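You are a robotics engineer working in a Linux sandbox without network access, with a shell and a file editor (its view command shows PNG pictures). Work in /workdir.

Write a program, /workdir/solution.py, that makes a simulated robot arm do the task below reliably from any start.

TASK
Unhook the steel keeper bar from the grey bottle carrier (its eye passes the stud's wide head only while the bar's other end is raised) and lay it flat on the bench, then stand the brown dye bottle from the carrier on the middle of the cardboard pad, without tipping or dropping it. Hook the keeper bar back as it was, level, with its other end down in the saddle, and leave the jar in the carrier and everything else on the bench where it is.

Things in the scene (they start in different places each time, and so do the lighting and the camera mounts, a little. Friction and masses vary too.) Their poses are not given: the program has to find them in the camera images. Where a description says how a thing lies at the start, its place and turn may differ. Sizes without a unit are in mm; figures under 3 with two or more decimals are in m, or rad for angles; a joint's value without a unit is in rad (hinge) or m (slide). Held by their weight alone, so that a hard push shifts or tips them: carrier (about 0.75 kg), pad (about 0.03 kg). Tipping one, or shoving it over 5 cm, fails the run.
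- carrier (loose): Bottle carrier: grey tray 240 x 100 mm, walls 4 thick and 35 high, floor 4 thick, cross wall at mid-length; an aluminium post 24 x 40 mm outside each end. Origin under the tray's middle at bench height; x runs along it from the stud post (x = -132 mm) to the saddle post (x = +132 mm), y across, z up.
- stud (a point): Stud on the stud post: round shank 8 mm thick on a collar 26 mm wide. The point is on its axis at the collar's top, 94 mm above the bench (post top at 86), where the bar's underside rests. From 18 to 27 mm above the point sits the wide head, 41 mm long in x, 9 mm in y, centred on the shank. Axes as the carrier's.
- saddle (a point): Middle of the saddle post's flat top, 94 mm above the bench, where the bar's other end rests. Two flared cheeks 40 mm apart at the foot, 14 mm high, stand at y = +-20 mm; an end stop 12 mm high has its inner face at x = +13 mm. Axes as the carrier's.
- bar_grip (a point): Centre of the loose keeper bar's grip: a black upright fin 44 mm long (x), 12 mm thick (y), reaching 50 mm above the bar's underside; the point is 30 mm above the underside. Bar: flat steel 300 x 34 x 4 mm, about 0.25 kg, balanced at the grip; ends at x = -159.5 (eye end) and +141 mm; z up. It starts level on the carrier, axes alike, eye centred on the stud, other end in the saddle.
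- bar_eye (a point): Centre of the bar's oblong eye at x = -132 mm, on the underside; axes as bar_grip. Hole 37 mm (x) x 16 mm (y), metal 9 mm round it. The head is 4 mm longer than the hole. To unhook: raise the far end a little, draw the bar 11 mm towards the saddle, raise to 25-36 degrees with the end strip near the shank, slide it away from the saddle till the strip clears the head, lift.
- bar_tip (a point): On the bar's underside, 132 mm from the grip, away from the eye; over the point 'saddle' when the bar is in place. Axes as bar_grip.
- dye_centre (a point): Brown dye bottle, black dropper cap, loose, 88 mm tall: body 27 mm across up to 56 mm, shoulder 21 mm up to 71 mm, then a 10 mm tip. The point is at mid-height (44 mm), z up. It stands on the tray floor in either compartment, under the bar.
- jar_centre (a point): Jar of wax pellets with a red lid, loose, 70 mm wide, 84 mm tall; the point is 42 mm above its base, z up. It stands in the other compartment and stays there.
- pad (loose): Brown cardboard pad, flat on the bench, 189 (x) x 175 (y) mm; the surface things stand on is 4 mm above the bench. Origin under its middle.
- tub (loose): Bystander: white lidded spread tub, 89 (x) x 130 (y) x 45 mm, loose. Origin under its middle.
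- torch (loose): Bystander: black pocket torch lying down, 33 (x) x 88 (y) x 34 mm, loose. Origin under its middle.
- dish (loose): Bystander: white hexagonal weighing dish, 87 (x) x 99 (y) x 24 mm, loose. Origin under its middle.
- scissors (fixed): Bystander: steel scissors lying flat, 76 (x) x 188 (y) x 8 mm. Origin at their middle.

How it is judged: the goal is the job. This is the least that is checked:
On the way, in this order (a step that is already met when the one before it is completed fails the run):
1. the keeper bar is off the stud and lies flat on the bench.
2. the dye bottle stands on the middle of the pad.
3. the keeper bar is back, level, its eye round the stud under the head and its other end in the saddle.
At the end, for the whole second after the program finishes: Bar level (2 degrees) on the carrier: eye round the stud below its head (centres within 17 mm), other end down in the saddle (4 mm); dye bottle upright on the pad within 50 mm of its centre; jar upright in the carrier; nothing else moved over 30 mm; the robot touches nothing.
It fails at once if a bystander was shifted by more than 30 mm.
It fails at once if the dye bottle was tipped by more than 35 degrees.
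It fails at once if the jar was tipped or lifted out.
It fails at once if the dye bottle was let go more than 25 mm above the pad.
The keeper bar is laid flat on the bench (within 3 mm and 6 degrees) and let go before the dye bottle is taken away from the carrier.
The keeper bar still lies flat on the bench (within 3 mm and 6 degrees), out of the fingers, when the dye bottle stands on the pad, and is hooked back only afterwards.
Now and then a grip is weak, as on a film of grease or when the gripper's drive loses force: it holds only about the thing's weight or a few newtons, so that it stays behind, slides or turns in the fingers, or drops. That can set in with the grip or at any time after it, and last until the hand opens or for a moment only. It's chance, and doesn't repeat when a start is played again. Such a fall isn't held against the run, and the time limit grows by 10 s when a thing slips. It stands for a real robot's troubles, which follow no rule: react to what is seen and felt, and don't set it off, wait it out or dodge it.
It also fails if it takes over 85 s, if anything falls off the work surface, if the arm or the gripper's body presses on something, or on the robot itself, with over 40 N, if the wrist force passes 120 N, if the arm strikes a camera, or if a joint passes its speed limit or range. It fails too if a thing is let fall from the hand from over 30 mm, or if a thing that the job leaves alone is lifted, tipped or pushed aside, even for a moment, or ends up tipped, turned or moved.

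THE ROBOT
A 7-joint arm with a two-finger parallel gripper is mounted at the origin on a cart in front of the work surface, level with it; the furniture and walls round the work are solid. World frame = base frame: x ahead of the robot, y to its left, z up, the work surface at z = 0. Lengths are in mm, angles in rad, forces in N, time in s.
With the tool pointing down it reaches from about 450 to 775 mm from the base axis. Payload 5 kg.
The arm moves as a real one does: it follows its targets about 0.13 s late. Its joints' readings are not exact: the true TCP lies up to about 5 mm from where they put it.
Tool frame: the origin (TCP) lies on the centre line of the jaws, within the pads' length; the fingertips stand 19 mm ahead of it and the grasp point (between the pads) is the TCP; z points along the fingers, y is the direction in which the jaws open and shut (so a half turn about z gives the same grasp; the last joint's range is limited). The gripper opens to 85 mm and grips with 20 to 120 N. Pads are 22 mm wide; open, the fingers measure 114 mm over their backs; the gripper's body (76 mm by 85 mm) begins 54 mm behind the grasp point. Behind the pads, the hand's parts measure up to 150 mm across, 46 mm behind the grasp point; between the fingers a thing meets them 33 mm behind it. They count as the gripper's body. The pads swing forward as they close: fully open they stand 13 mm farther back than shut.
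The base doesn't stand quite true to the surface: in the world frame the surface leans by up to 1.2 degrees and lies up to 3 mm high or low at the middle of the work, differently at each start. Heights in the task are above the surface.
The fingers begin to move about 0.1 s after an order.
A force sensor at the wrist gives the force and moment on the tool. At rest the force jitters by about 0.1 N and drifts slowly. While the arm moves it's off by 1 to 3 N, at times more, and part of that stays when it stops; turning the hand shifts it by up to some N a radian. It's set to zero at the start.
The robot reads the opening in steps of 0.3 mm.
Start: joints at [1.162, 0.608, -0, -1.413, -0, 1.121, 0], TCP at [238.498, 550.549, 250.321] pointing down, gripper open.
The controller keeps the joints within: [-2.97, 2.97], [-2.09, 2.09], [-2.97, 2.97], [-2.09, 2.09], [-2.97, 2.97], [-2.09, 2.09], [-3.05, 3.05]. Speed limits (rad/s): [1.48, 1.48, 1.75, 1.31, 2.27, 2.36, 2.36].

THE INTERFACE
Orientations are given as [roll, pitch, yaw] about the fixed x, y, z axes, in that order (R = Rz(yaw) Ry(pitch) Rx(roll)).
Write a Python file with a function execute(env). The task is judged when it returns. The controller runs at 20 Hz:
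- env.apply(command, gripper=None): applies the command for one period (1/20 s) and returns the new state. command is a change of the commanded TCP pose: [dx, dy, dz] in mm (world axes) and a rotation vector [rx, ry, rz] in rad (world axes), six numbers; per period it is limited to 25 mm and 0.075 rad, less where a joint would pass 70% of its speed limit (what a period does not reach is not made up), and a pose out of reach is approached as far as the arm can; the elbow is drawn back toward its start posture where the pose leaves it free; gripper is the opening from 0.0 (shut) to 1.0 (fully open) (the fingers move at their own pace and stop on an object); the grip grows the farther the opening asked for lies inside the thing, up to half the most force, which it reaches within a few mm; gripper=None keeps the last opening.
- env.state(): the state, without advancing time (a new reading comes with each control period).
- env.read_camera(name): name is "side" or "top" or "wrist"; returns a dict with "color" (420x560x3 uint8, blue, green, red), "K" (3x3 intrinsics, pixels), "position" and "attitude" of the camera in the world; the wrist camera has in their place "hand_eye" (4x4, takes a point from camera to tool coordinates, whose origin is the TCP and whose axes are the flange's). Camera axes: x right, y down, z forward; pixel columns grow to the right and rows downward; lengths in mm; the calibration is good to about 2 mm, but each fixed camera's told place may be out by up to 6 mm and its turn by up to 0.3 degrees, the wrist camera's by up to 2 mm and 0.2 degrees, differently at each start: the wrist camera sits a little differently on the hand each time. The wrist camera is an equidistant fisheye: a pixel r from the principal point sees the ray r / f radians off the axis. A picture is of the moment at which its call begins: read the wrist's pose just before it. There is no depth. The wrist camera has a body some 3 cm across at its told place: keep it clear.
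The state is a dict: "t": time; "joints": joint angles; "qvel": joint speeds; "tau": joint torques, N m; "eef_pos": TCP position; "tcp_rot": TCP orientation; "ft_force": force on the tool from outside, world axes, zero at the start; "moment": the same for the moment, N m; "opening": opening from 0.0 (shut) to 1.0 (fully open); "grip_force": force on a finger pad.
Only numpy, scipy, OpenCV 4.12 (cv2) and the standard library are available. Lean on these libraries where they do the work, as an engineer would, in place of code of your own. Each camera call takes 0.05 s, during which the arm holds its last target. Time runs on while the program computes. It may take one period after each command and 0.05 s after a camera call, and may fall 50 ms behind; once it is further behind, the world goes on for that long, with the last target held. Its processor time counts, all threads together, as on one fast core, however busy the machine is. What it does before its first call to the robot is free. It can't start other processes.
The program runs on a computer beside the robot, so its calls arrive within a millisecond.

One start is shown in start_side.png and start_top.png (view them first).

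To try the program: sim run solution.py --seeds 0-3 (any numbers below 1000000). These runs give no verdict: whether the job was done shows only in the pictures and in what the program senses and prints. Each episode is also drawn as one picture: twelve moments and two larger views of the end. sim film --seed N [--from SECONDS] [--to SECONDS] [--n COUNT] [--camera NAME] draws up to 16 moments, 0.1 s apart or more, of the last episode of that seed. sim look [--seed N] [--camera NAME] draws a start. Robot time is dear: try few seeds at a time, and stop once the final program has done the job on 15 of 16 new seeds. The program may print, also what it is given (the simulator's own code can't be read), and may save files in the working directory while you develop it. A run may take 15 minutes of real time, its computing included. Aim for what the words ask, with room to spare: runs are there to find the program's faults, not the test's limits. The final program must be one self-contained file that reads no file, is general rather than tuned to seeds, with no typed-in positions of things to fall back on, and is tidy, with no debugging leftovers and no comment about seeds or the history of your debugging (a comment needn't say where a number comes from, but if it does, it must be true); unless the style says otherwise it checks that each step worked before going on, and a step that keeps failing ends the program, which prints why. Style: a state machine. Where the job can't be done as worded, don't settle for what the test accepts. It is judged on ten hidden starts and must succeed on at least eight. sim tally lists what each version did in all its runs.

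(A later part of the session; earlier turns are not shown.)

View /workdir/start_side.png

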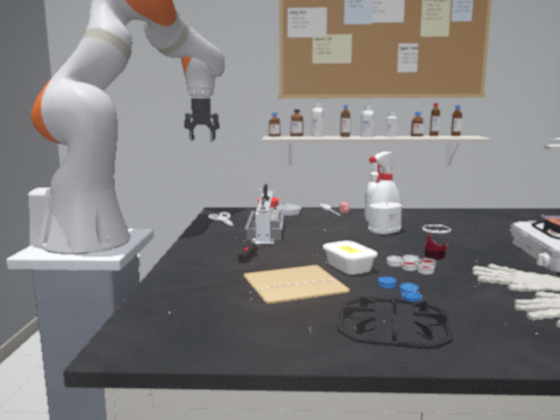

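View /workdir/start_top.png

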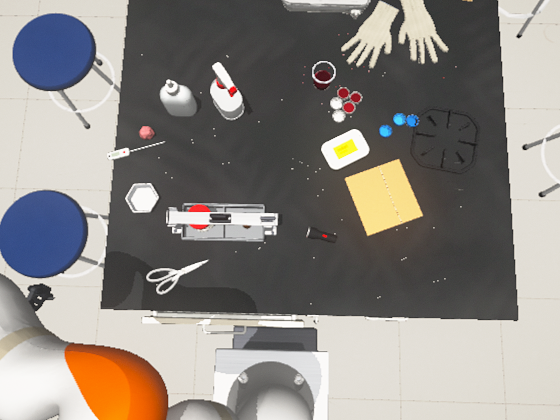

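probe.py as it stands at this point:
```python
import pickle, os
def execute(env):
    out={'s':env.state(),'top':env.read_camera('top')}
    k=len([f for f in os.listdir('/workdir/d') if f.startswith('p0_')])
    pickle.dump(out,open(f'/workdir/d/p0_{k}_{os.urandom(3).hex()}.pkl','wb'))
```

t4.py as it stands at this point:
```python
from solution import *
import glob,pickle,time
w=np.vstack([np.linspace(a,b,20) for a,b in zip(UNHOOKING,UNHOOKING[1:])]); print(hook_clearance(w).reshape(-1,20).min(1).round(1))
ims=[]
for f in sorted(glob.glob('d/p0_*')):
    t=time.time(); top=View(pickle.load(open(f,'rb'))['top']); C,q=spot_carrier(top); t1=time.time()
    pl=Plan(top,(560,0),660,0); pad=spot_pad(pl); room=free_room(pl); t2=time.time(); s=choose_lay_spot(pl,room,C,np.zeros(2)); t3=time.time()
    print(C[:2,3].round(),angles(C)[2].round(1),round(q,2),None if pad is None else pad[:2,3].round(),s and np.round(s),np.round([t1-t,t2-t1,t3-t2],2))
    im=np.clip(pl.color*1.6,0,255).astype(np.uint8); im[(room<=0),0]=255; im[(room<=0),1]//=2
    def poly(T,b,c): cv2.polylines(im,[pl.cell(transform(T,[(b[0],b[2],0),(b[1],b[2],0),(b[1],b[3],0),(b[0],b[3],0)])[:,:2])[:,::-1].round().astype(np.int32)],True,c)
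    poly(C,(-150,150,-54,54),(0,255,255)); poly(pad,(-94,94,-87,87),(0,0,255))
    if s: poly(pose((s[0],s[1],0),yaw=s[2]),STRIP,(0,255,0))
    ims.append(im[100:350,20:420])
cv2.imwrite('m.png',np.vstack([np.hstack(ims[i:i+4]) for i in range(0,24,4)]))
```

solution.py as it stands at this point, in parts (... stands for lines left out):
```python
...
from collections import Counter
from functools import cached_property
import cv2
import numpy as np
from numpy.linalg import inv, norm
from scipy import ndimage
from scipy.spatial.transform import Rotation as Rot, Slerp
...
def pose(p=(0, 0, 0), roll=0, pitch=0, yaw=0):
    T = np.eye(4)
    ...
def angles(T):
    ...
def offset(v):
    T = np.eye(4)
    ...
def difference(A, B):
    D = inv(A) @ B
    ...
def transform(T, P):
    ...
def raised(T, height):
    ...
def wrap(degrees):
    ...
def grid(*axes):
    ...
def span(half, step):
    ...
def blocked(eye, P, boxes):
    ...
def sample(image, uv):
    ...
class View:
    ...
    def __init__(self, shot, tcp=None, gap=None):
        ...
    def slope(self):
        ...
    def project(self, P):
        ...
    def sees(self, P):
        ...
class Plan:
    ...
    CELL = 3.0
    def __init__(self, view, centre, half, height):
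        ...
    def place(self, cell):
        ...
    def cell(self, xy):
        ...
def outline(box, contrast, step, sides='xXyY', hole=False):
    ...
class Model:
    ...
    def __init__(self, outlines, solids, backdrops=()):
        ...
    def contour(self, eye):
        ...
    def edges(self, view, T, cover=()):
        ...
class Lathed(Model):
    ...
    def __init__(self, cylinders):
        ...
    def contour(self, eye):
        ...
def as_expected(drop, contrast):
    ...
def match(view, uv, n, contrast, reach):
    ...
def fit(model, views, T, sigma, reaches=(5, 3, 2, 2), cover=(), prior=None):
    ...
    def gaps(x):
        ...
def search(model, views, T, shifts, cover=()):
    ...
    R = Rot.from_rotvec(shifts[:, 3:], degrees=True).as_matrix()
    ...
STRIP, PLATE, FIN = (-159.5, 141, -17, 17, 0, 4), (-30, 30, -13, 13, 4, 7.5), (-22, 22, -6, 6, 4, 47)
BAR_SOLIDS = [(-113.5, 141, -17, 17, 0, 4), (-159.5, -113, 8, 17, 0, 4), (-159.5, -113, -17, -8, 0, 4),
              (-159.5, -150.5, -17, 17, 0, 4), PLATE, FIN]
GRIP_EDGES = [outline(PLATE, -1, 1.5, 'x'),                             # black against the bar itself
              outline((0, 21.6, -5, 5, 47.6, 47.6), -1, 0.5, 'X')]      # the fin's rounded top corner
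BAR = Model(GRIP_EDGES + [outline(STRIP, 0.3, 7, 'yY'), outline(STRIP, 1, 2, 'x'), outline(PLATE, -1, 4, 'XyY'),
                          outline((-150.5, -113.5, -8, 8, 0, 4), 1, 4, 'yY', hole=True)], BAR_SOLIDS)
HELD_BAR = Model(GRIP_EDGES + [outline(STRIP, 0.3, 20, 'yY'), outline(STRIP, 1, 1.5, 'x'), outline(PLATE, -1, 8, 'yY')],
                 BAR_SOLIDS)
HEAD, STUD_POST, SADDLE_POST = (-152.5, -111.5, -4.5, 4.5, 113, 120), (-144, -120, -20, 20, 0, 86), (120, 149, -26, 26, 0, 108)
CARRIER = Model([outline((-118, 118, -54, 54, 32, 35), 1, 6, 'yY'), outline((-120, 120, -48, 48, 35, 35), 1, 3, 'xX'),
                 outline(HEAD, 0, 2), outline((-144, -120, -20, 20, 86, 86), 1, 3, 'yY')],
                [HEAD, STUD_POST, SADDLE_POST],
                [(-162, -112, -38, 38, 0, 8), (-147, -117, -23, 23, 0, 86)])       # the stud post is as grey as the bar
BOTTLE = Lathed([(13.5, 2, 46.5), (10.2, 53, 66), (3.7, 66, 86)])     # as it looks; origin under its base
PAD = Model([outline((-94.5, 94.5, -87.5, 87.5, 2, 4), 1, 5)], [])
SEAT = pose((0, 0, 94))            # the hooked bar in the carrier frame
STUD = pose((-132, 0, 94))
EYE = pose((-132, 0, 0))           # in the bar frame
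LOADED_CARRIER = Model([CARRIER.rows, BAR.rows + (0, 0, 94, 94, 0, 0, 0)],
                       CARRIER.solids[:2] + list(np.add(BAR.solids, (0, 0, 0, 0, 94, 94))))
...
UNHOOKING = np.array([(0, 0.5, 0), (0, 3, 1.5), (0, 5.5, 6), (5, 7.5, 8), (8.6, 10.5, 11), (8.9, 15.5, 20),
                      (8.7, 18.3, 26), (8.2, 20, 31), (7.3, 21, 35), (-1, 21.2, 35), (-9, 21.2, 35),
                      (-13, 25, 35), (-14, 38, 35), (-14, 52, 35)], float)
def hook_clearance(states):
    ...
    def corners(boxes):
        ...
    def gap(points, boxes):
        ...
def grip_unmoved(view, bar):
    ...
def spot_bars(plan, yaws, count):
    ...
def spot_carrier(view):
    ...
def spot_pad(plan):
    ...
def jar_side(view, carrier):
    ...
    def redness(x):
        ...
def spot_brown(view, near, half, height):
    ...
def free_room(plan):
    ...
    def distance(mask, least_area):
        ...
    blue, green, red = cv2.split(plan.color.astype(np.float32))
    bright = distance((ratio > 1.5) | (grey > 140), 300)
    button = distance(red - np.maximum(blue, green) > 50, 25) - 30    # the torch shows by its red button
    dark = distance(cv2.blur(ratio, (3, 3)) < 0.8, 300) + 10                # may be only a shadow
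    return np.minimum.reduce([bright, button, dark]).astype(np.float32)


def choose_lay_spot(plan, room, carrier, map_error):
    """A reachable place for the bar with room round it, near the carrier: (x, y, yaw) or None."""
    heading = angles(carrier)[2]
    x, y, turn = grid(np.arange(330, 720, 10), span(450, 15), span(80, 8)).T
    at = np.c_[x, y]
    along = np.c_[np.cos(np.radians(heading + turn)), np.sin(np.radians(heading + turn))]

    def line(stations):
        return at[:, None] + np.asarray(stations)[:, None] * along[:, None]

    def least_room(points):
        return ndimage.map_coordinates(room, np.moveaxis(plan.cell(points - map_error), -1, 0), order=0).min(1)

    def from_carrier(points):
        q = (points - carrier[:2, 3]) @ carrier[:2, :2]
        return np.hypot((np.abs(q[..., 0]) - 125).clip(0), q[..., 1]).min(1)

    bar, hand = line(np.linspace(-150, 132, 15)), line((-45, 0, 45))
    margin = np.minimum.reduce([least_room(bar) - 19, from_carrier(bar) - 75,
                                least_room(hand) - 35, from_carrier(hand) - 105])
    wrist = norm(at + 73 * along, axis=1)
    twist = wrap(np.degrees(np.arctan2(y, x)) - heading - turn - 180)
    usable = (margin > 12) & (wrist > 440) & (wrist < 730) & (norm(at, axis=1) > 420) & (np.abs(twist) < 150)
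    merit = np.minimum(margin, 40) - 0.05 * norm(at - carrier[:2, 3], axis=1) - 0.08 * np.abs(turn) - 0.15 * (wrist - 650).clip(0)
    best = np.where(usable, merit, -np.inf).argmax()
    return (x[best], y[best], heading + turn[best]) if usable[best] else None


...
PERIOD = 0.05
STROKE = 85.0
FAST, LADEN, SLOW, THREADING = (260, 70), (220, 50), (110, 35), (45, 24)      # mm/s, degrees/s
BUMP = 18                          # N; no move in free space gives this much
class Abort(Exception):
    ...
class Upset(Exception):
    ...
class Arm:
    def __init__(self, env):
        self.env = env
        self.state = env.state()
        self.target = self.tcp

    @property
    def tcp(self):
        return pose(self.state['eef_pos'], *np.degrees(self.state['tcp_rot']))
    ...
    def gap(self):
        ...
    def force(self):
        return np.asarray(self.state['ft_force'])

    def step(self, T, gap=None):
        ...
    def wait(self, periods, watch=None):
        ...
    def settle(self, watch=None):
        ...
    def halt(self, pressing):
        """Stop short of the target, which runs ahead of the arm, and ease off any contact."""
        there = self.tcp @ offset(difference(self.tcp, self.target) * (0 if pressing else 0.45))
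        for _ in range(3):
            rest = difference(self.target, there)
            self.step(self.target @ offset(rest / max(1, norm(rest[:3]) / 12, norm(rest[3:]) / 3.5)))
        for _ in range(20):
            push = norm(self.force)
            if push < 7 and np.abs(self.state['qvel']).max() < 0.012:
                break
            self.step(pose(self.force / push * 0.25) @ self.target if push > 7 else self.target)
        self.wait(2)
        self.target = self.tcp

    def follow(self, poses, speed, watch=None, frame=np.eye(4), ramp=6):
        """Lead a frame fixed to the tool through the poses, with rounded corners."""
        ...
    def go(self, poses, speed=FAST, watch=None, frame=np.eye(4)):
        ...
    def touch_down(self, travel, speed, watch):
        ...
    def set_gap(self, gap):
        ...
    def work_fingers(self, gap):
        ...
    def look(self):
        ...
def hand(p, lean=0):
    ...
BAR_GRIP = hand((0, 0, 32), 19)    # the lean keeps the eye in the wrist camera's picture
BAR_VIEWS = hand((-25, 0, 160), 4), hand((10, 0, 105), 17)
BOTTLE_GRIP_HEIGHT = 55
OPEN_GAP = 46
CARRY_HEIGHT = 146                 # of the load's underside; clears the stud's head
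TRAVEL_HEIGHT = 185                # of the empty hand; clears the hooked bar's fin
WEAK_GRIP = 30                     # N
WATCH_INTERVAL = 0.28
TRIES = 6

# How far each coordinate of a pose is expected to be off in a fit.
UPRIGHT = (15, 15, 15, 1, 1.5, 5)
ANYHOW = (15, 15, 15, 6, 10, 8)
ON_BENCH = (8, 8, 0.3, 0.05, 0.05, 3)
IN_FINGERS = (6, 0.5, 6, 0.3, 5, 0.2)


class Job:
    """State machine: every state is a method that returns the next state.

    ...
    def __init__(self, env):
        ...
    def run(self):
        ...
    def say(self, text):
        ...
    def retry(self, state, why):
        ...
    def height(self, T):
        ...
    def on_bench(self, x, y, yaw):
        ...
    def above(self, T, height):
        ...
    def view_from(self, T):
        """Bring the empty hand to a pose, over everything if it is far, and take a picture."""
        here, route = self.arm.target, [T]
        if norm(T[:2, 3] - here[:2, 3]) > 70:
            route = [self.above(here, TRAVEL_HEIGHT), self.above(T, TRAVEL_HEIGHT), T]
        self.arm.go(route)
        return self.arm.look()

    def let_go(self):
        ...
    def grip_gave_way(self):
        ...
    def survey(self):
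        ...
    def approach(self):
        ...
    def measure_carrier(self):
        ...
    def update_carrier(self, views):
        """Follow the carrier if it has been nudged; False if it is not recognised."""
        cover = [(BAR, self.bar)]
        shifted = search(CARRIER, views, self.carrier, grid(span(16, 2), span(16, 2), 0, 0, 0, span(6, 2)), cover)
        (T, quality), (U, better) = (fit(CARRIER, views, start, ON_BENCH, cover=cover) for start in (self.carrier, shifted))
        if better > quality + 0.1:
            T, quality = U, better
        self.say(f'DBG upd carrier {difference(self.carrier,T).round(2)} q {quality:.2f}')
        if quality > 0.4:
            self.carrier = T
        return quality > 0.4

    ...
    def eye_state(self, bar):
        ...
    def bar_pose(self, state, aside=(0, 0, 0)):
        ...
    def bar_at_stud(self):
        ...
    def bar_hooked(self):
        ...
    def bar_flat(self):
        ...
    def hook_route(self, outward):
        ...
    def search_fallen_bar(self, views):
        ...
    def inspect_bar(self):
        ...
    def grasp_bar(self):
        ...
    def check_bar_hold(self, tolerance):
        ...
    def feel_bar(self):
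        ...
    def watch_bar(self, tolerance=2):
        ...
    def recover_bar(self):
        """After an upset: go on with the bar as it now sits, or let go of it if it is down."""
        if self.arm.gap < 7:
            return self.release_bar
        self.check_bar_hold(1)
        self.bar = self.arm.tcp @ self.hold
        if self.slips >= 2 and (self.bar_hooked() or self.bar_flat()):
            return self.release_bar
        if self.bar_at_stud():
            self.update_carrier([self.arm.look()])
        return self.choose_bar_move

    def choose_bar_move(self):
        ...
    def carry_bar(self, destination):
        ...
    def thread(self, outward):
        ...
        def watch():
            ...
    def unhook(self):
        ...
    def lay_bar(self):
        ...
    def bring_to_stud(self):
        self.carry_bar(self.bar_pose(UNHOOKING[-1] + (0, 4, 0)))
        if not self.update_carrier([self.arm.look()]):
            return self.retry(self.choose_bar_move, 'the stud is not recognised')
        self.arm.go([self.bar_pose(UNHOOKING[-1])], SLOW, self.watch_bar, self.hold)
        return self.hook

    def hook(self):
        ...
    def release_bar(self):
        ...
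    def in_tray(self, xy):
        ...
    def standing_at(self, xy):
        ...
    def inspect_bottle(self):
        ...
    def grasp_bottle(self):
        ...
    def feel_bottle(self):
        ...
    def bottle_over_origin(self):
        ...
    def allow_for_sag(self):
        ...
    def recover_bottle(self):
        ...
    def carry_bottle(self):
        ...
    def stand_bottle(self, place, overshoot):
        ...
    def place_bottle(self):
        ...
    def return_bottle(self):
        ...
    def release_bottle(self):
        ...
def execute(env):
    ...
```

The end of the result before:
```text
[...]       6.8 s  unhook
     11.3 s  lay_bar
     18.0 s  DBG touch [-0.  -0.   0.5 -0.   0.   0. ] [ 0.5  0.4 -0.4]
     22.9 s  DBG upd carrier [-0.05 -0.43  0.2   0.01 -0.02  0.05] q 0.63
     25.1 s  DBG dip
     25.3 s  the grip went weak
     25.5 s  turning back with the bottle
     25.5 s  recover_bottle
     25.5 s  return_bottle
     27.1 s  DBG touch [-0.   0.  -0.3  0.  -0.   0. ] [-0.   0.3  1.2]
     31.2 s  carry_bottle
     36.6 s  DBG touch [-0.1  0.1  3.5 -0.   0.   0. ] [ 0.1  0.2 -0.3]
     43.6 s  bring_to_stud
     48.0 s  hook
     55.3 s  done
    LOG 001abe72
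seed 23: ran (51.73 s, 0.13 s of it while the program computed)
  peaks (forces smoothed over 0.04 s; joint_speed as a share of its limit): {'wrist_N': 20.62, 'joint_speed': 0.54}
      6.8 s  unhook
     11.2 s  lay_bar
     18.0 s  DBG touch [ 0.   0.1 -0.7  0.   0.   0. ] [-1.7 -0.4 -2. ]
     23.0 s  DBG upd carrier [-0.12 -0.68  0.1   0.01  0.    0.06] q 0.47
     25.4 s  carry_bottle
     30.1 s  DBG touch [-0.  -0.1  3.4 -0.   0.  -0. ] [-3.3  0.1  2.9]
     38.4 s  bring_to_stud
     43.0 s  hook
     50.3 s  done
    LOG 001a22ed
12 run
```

```bash
cd /workdir; python3 - <<'E'
s=open('solution.py').read()
def rep(a,b,n=1):
    global s
    assert a in s,a
    s=s.replace(a,b)
rep("""        self.target = self.tcp

    @property
    def tcp""","""        self.target = self.tcp
        self.zero = np.zeros(3)

    @property
    def tcp""")
rep("""        return np.asarray(self.state['ft_force'])
""","""        return self.state['ft_force'] - self.zero

    def tare(self):
        self.zero = np.array(self.state['ft_force'])
""")
rep("""        self.arm.go(route)
        return self.arm.look()""","""        self.arm.go(route)
        self.arm.tare()
        return self.arm.look()""")
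rep("ON_BENCH = (8, 8, 0.3, 0.05, 0.05, 3)","ON_BENCH = (8, 8, 0.02, 0.01, 0.01, 3)")
rep("""        if not self.update_carrier([self.arm.look()]):
            return self.retry(self.choose_bar_move, 'the stud is not recognised')
""","""        self.update_carrier([self.arm.look()])
""")
rep("""        if quality > 0.4:
            self.carrier = T
        return quality > 0.4
""","""        if quality > 0.4:
            self.carrier = T
""")
rep("Follow the carrier if it has been nudged; False if it is not recognised.","Follow the carrier in case it has been nudged.")
rep("""    def least_room(points):
        return ndimage.map_coordinates(room,""","""    def least(distances, points):
        return ndimage.map_coordinates(distances,""")
rep("""    margin = np.minimum.reduce([least_room(bar) - 19, from_carrier(bar) - 75,
                                least_room(hand) - 35, from_carrier(hand) - 105])
""","""    out_of_reach = norm(plan.points[:, :2], axis=1).reshape(room.shape) > REACH      # things there may be tall
    head_room = ndimage.distance_transform_edt(~((room <= 0) & out_of_reach)) * plan.CELL
    margin = np.minimum.reduce([least(room, bar) - 19, least(room, hand) - 35, least(head_room, line((-60, 25, 110))) - 90,
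                                from_carrier(bar) - 75, from_carrier(hand) - 105])
""")
rep("def choose_lay_spot(","REACH = 775\n\n\ndef choose_lay_spot(")
rep("    return (x[best], y[best], heading","    choose_lay_spot.DBG=(margin[best],margin[usable].max(initial=0),usable.sum())\n    return (x[best], y[best], heading")
open('solution.py','w').write(s)
s=open('t4.py').read()
s=s.replace("np.round([t1-t,t2-t1,t3-t2],2))","np.round(choose_lay_spot.DBG),jar_side(top,C))").replace("range(0,24,4)","range(len(ims)-28,len(ims),4)").replace("sorted(glob.glob('d/p0_*'))","sorted(glob.glob('d/p0_*'),key=os.path.getmtime)").replace("import glob","import os,glob")
open('t4.py','w').write(s)
E
sim run probe.py --seeds 100-147 | tail -1; python3 t4.py
python3 -c "
import pickle,numpy as np,cv2
L,S=pickle.load(open(f'd/r_001abd0f.pkl','rb'))
for c,g,s in L:
    if 7<s['t']<8.6: print(round(s['t'],2),s['eef_pos'].round(1),s['ft_force'].round(1),round(s['opening']*85,1),round(s['grip_force'],1))"
```

View /workdir/m.png

```text
48 run
[0.5 4.1 4.6 4.3 4.4 3.8 3.7 3.7 3.9 4.1 4.8 7.9 8.7]
[610. -19.] 67.5 0.74 [ 535. -408.] [510. 120.  68.] [  40.   83. 1404.] -1
[596. 161.] 70.6 0.93 [ 566. -430.] [470. 285.  87.] [  39.   73. 2105.] 1
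[563.  33.] 110.7 0.87 [ 551. -278.] [710.  60. 111.] [  40.   81. 1250.] 1
[521. -31.] 93.8 0.83 [ 583. -321.] [670.  30. 102.] [  42.   89. 2346.] -1
[532. -18.] 71.1 0.76 [ 436. -465.] [420. 105.  71.] [ 41.  50. 804.] -1
[576. 180.] 79.8 0.93 [ 540. -424.] [380. 180. 104.] [  46.   59. 1417.] -1
[613.  43.] 84.4 0.76 [ 578. -292.] [440.  30.  60.] [  41.   92. 1298.] -1
[567. 113.] 77.3 0.85 [ 488. -246.] [400. 135.  77.] [ 41.  59. 785.] 1
[600.  59.] 103.2 0.8 [ 473. -394.] [420. -15.  63.] [ 31.  31. 225.] -1
[574. 127.] 102.6 0.75 [ 504. -466.] [420.  90.  87.] [ 41.  45. 890.] -1
[594. 136.] 73.9 0.86 [ 540. -441.] [420. 120.  90.] [  43.   68. 2002.] 1
[545. -14.] 68.3 0.71 [ 398. -300.] [410. 225.  92.] [ 38.  73. 648.] 1
[555. 247.] 75.0 0.77 [ 589. -406.] [620. -15.  75.] [  42.   79. 2459.] 1
[568. 182.] 106.8 0.73 [ 450. -234.] [440. 105. 107.] [  40.   79. 1319.] 1
[633.  12.] 78.9 0.79 [ 441. -282.] [510. 165.  79.] [  45.   93. 1802.] 1
[559.  70.] 69.1 0.92 [ 385. -292.] [430. 150.  69.] [  41.   73. 1773.] 1
[663. -14.] 83.1 0.75 [ 382. -443.] [530. 105.  83.] [  41.   98. 2995.] 1
[520. -23.] 83.8 0.8 [ 452. -493.] [670. -45.  84.] [  41.   55. 1389.] 1
[593. 165.] 70.7 0.94 [ 522. -276.] [420. 120.  71.] [ 43.  62. 985.] 1
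[522.  43.] 69.8 0.85 [ 534. -244.] [380. 180.  94.] [  45.   78. 1323.] 1
[501. 179.] 91.3 0.81 [ 390. -367.] [650.  30.  91.] [  41.   63. 2198.] -1
[547.  67.] 71.4 0.84 [ 412. -339.] [400. 135.  55.] [  39.   49. 1297.] -1
[591.  70.] 96.9 0.69 [ 401. -404.] [420. 120.  65.] [ 34.  59. 943.] 1
[596.  38.] 72.0 0.7 [ 599. -341.] [460. 150.  88.] [  46.   86. 1807.] 1
[567. 172.] 80.7 0.87 [ 532. -384.] [330. 270.  97.] [  37.   57. 1019.] 1
[528. 177.] 106.4 0.87 [ 409. -312.] [380. 195. 106.] [  32.   56. 1496.] 1
[537. 165.] 94.2 0.88 [ 543. -451.] [390. 165.  94.] [  42.   64. 1823.] -1
[544. 148.] 69.2 0.9 [ 500. -439.] [ 600. -105.   69.] [  40.   58. 1039.] -1
[615.  37.] 87.8 0.68 [ 468. -337.] [380. 195. 104.] [ 41.  48. 353.] -1
[584. 163.] 73.0 0.89 [ 428. -348.] [360. 225. 113.] [  42.   47. 1089.] -1
[518. 194.] 90.1 0.92 [ 555. -325.] [670.  75.  98.] [  40.   75. 2040.] 1
[625.  90.] 100.7 0.78 [ 586. -346.] [420.  90.  61.] [  43.   79. 1200.] -1
[542.  66.] 82.9 0.88 [ 533. -304.] [690.   0.  83.] [ 47.  58. 736.] 1
[605. 138.] 89.9 0.75 [ 626. -314.] [450.  60.  98.] [  44.  104. 1923.] -1
[627.  55.] 82.6 0.71 [ 551. -452.] [480.  60.  83.] [  42.   93. 1887.] -1
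[645. 105.] 97.1 0.69 [ 454. -322.] [360. 285.  97.] [ 42.  52. 458.] -1
[594. 139.] 67.9 0.9 [ 540. -246.] [440. 150.  68.] [  42.   70. 1086.] 1
[583.  65.] 94.9 0.72 [ 452. -466.] [430.  90.  95.] [  41.   72. 1264.] 1
[641. -53.] 99.5 0.9 [ 370. -297.] [460. 120. 100.] [  48.   67. 3332.] 1
[680. 161.] 104.7 0.78 [ 423. -393.] [540. 120. 105.] [  41.  103. 4812.] -1
[626.  76.] 110.3 0.83 [ 541. -406.] [510. -15. 110.] [  32.   57. 1098.] 1
[559.  96.] 83.3 0.87 [ 418. -394.] [710.  15.  99.] [ 38.  47. 816.] -1
[637. 138.] 73.4 0.86 [ 595. -330.] [420.  60.  41.] [  38.   85. 1516.] -1
[565. 119.] 76.7 0.93 [ 523. -354.] [430. 180.  77.] [ 40.  50. 916.] 1
[608. -16.] 97.3 0.89 [ 499. -302.] [430. 120. 113.] [ 42.  56. 975.] -1
[617. 126.] 93.4 0.74 [ 497. -462.] [470. 120.  93.] [  42.   45. 1061.] -1
[634.  71.] 76.6 0.86 [ 585. -397.] [420. -30.  45.] [  40.   80. 1120.] 1
[665. -24.] 75.5 0.7 [ 479. -344.] [530.  75.  76.] [  40.   88. 1939.] 1
[676. 139.] 101.1 0.86 [ 430. -381.] [540.  60. 101.] [  43.  110. 3548.] 1
[552. 193.] 75.4 0.92 [ 528. -368.] [630. -60.  75.] [  40.   60. 1338.] -1
[511. 155.] 112.2 0.77 [ 523. -426.] [ 610. -135.   64.] [  44.   52. 1158.] -1
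[564. -20.] 108.6 0.85 [ 540. -424.] [700.  60. 117.] [  43.   73. 1359.] -1
[669.  91.] 85.7 0.84 [ 530. -363.] [480.  30. 126.] [ 31.  55. 412.] 1
[565.  81.] 108.0 0.86 [ 416. -477.] [ 570. -270.  100.] [  42.   57. 1194.] 1
[657. -29.] 85.6 0.89 [ 425. -332.] [480.  75. 110.] [  42.   79. 1530.] -1
[548. 111.] 74.0 0.86 [ 538. -240.] [400. 165.  90.] [  40.   82. 1575.] -1
[523.  84.] 107.7 0.74 [ 485. -388.] [700.  90. 108.] [ 43.  57. 356.] 1
[565.  97.] 93.4 0.74 [ 418. -363.] [420.  90.  93.] [ 41.  66. 666.] 1
[608.  76.] 102.8 0.7 [ 493. -417.] [480.  30. 103.] [ 30.  57. 794.] 1
[597.  46.] 112.8 0.74 [ 604. -328.] [ 390. -330.  113.] [ 42.  87. 893.] 1
[606. 115.] 84.1 0.87 [ 527. -368.] [440. 105.  84.] [  45.   87. 1057.] 1
[558. -56.] 95.7 0.82 [ 380. -267.] [400. 165.  96.] [  44.   62. 1343.] -1
[606.  -1.] 110.3 0.76 [ 577. -422.] [420.  75.  94.] [  41.   76. 1613.] -1
[528.  70.] 70.6 0.85 [ 503. -340.] [660.   0.  71.] [ 43.  60. 557.] 1
[508.   7.] 77.6 0.7 [ 444. -328.] [650. -75.  54.] [ 33.  35. 163.] -1
[562.  79.] 75.2 0.83 [ 424. -390.] [330. 270.  83.] [ 43.  55. 600.] -1
[660.  63.] 110.6 0.79 [ 403. -266.] [520.  15. 111.] [  43.   83. 3701.] -1
[501. 234.] 96.8 0.82 [ 422. -354.] [650.   0.  97.] [  40.   82. 3000.] 1
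[658. -79.] 71.3 0.67 [ 437. -269.] [560.  90.  71.] [  42.   79. 1912.] -1
[671. -10.] 76.6 0.81 [ 369. -426.] [540.  90.  77.] [  45.   92. 3485.] -1
[582. 117.] 83.0 0.87 [ 539. -458.] [ 590. -180.   51.] [  42.   64. 1340.] 1
[552. 187.] 92.2 0.88 [ 467. -408.] [640. -90.  76.] [  39.   56. 1313.] 1
7.05 [629.2  13.9 127.5] [ 1.7 -0.1 -0.2] 11.5 43.0
7.1 [629.2  13.8 127.5] [ 1.5  0.8 -3. ] 11.5 24.7
7.15 [629.2  13.7 127.9] [ 1.4  1.1 -2.6] 11.8 22.6
7.2 [629.3  13.5 128.9] [ 1.2  0.9 -2.5] 11.8 22.2
7.25 [629.3  13.2 130.5] [ 0.6  0.8 -1.9] 11.5 21.4
7.3 [629.4  12.8 132.4] [ 1.4  0.1 -1.3] 11.2 63.5
7.35 [629.5  12.4 133.3] [ 1.4 -0.6 -1.9] 11.2 63.5
7.4 [629.4  12.5 133.1] [ 1.3  0.5 -2.8] 11.2 63.5
7.45 [629.4  12.6 132.8] [ 1.3  0.6 -3.1] 11.2 63.5
7.5 [629.4  12.7 132.7] [ 1.6  0.7 -2.8] 11.2 63.5
7.55 [629.3  12.7 132.7] [ 1.6  0.4 -2.8] 11.2 63.5
7.6 [629.3  12.7 132.6] [ 1.6  0.4 -2.8] 11.2 63.5
7.65 [629.3  12.7 132.6] [ 1.5  0.5 -2.8] 11.2 63.5
7.7 [629.3  12.7 132.6] [ 1.7  0.4 -2.9] 11.2 63.5
7.75 [629.3  12.7 132.6] [ 1.6  0.4 -2.7] 11.2 63.5
7.8 [629.3  12.7 132.6] [ 1.6  0.4 -2.9] 11.2 63.5
7.85 [629.3  12.7 132.6] [ 1.5  0.4 -3. ] 11.2 63.5
7.9 [629.3  12.7 132.6] [ 1.6  0.5 -2.9] 11.2 63.5
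7.95 [629.4  12.7 132.6] [ 1.7  0.6 -3. ] 11.2 63.5
8.0 [629.3  12.7 132.6] [ 1.6  0.5 -2.9] 11.2 63.5
8.05 [629.3  12.7 132.6] [ 1.4  0.5 -2.7] 11.2 63.5
8.1 [629.3  12.7 132.6] [ 1.5  0.4 -2.9] 11.2 63.5
8.15 [629.3  12.7 132.6] [ 1.5  0.7 -2.8] 11.2 63.5
8.2 [629.4  12.7 132.6] [ 1.5  0.4 -2.9] 11.2 63.5
8.25 [629.3  12.7 132.6] [ 1.5  0.4 -3. ] 11.2 63.5
8.3 [629.3  12.7 132.6] [ 1.5  0.8 -2.8] 11.2 63.5
8.35 [629.3  12.7 132.6] [ 1.4  0.5 -2.9] 11.2 63.5
8.4 [629.3  12.7 132.6] [ 1.5  0.5 -2.9] 11.2 63.5
8.45 [629.3  12.7 132.6] [ 1.5  0.5 -2.8] 11.2 63.5
8.5 [629.3  12.8 132.6] [ 1.5  0.5 -3. ] 11.2 63.5
```

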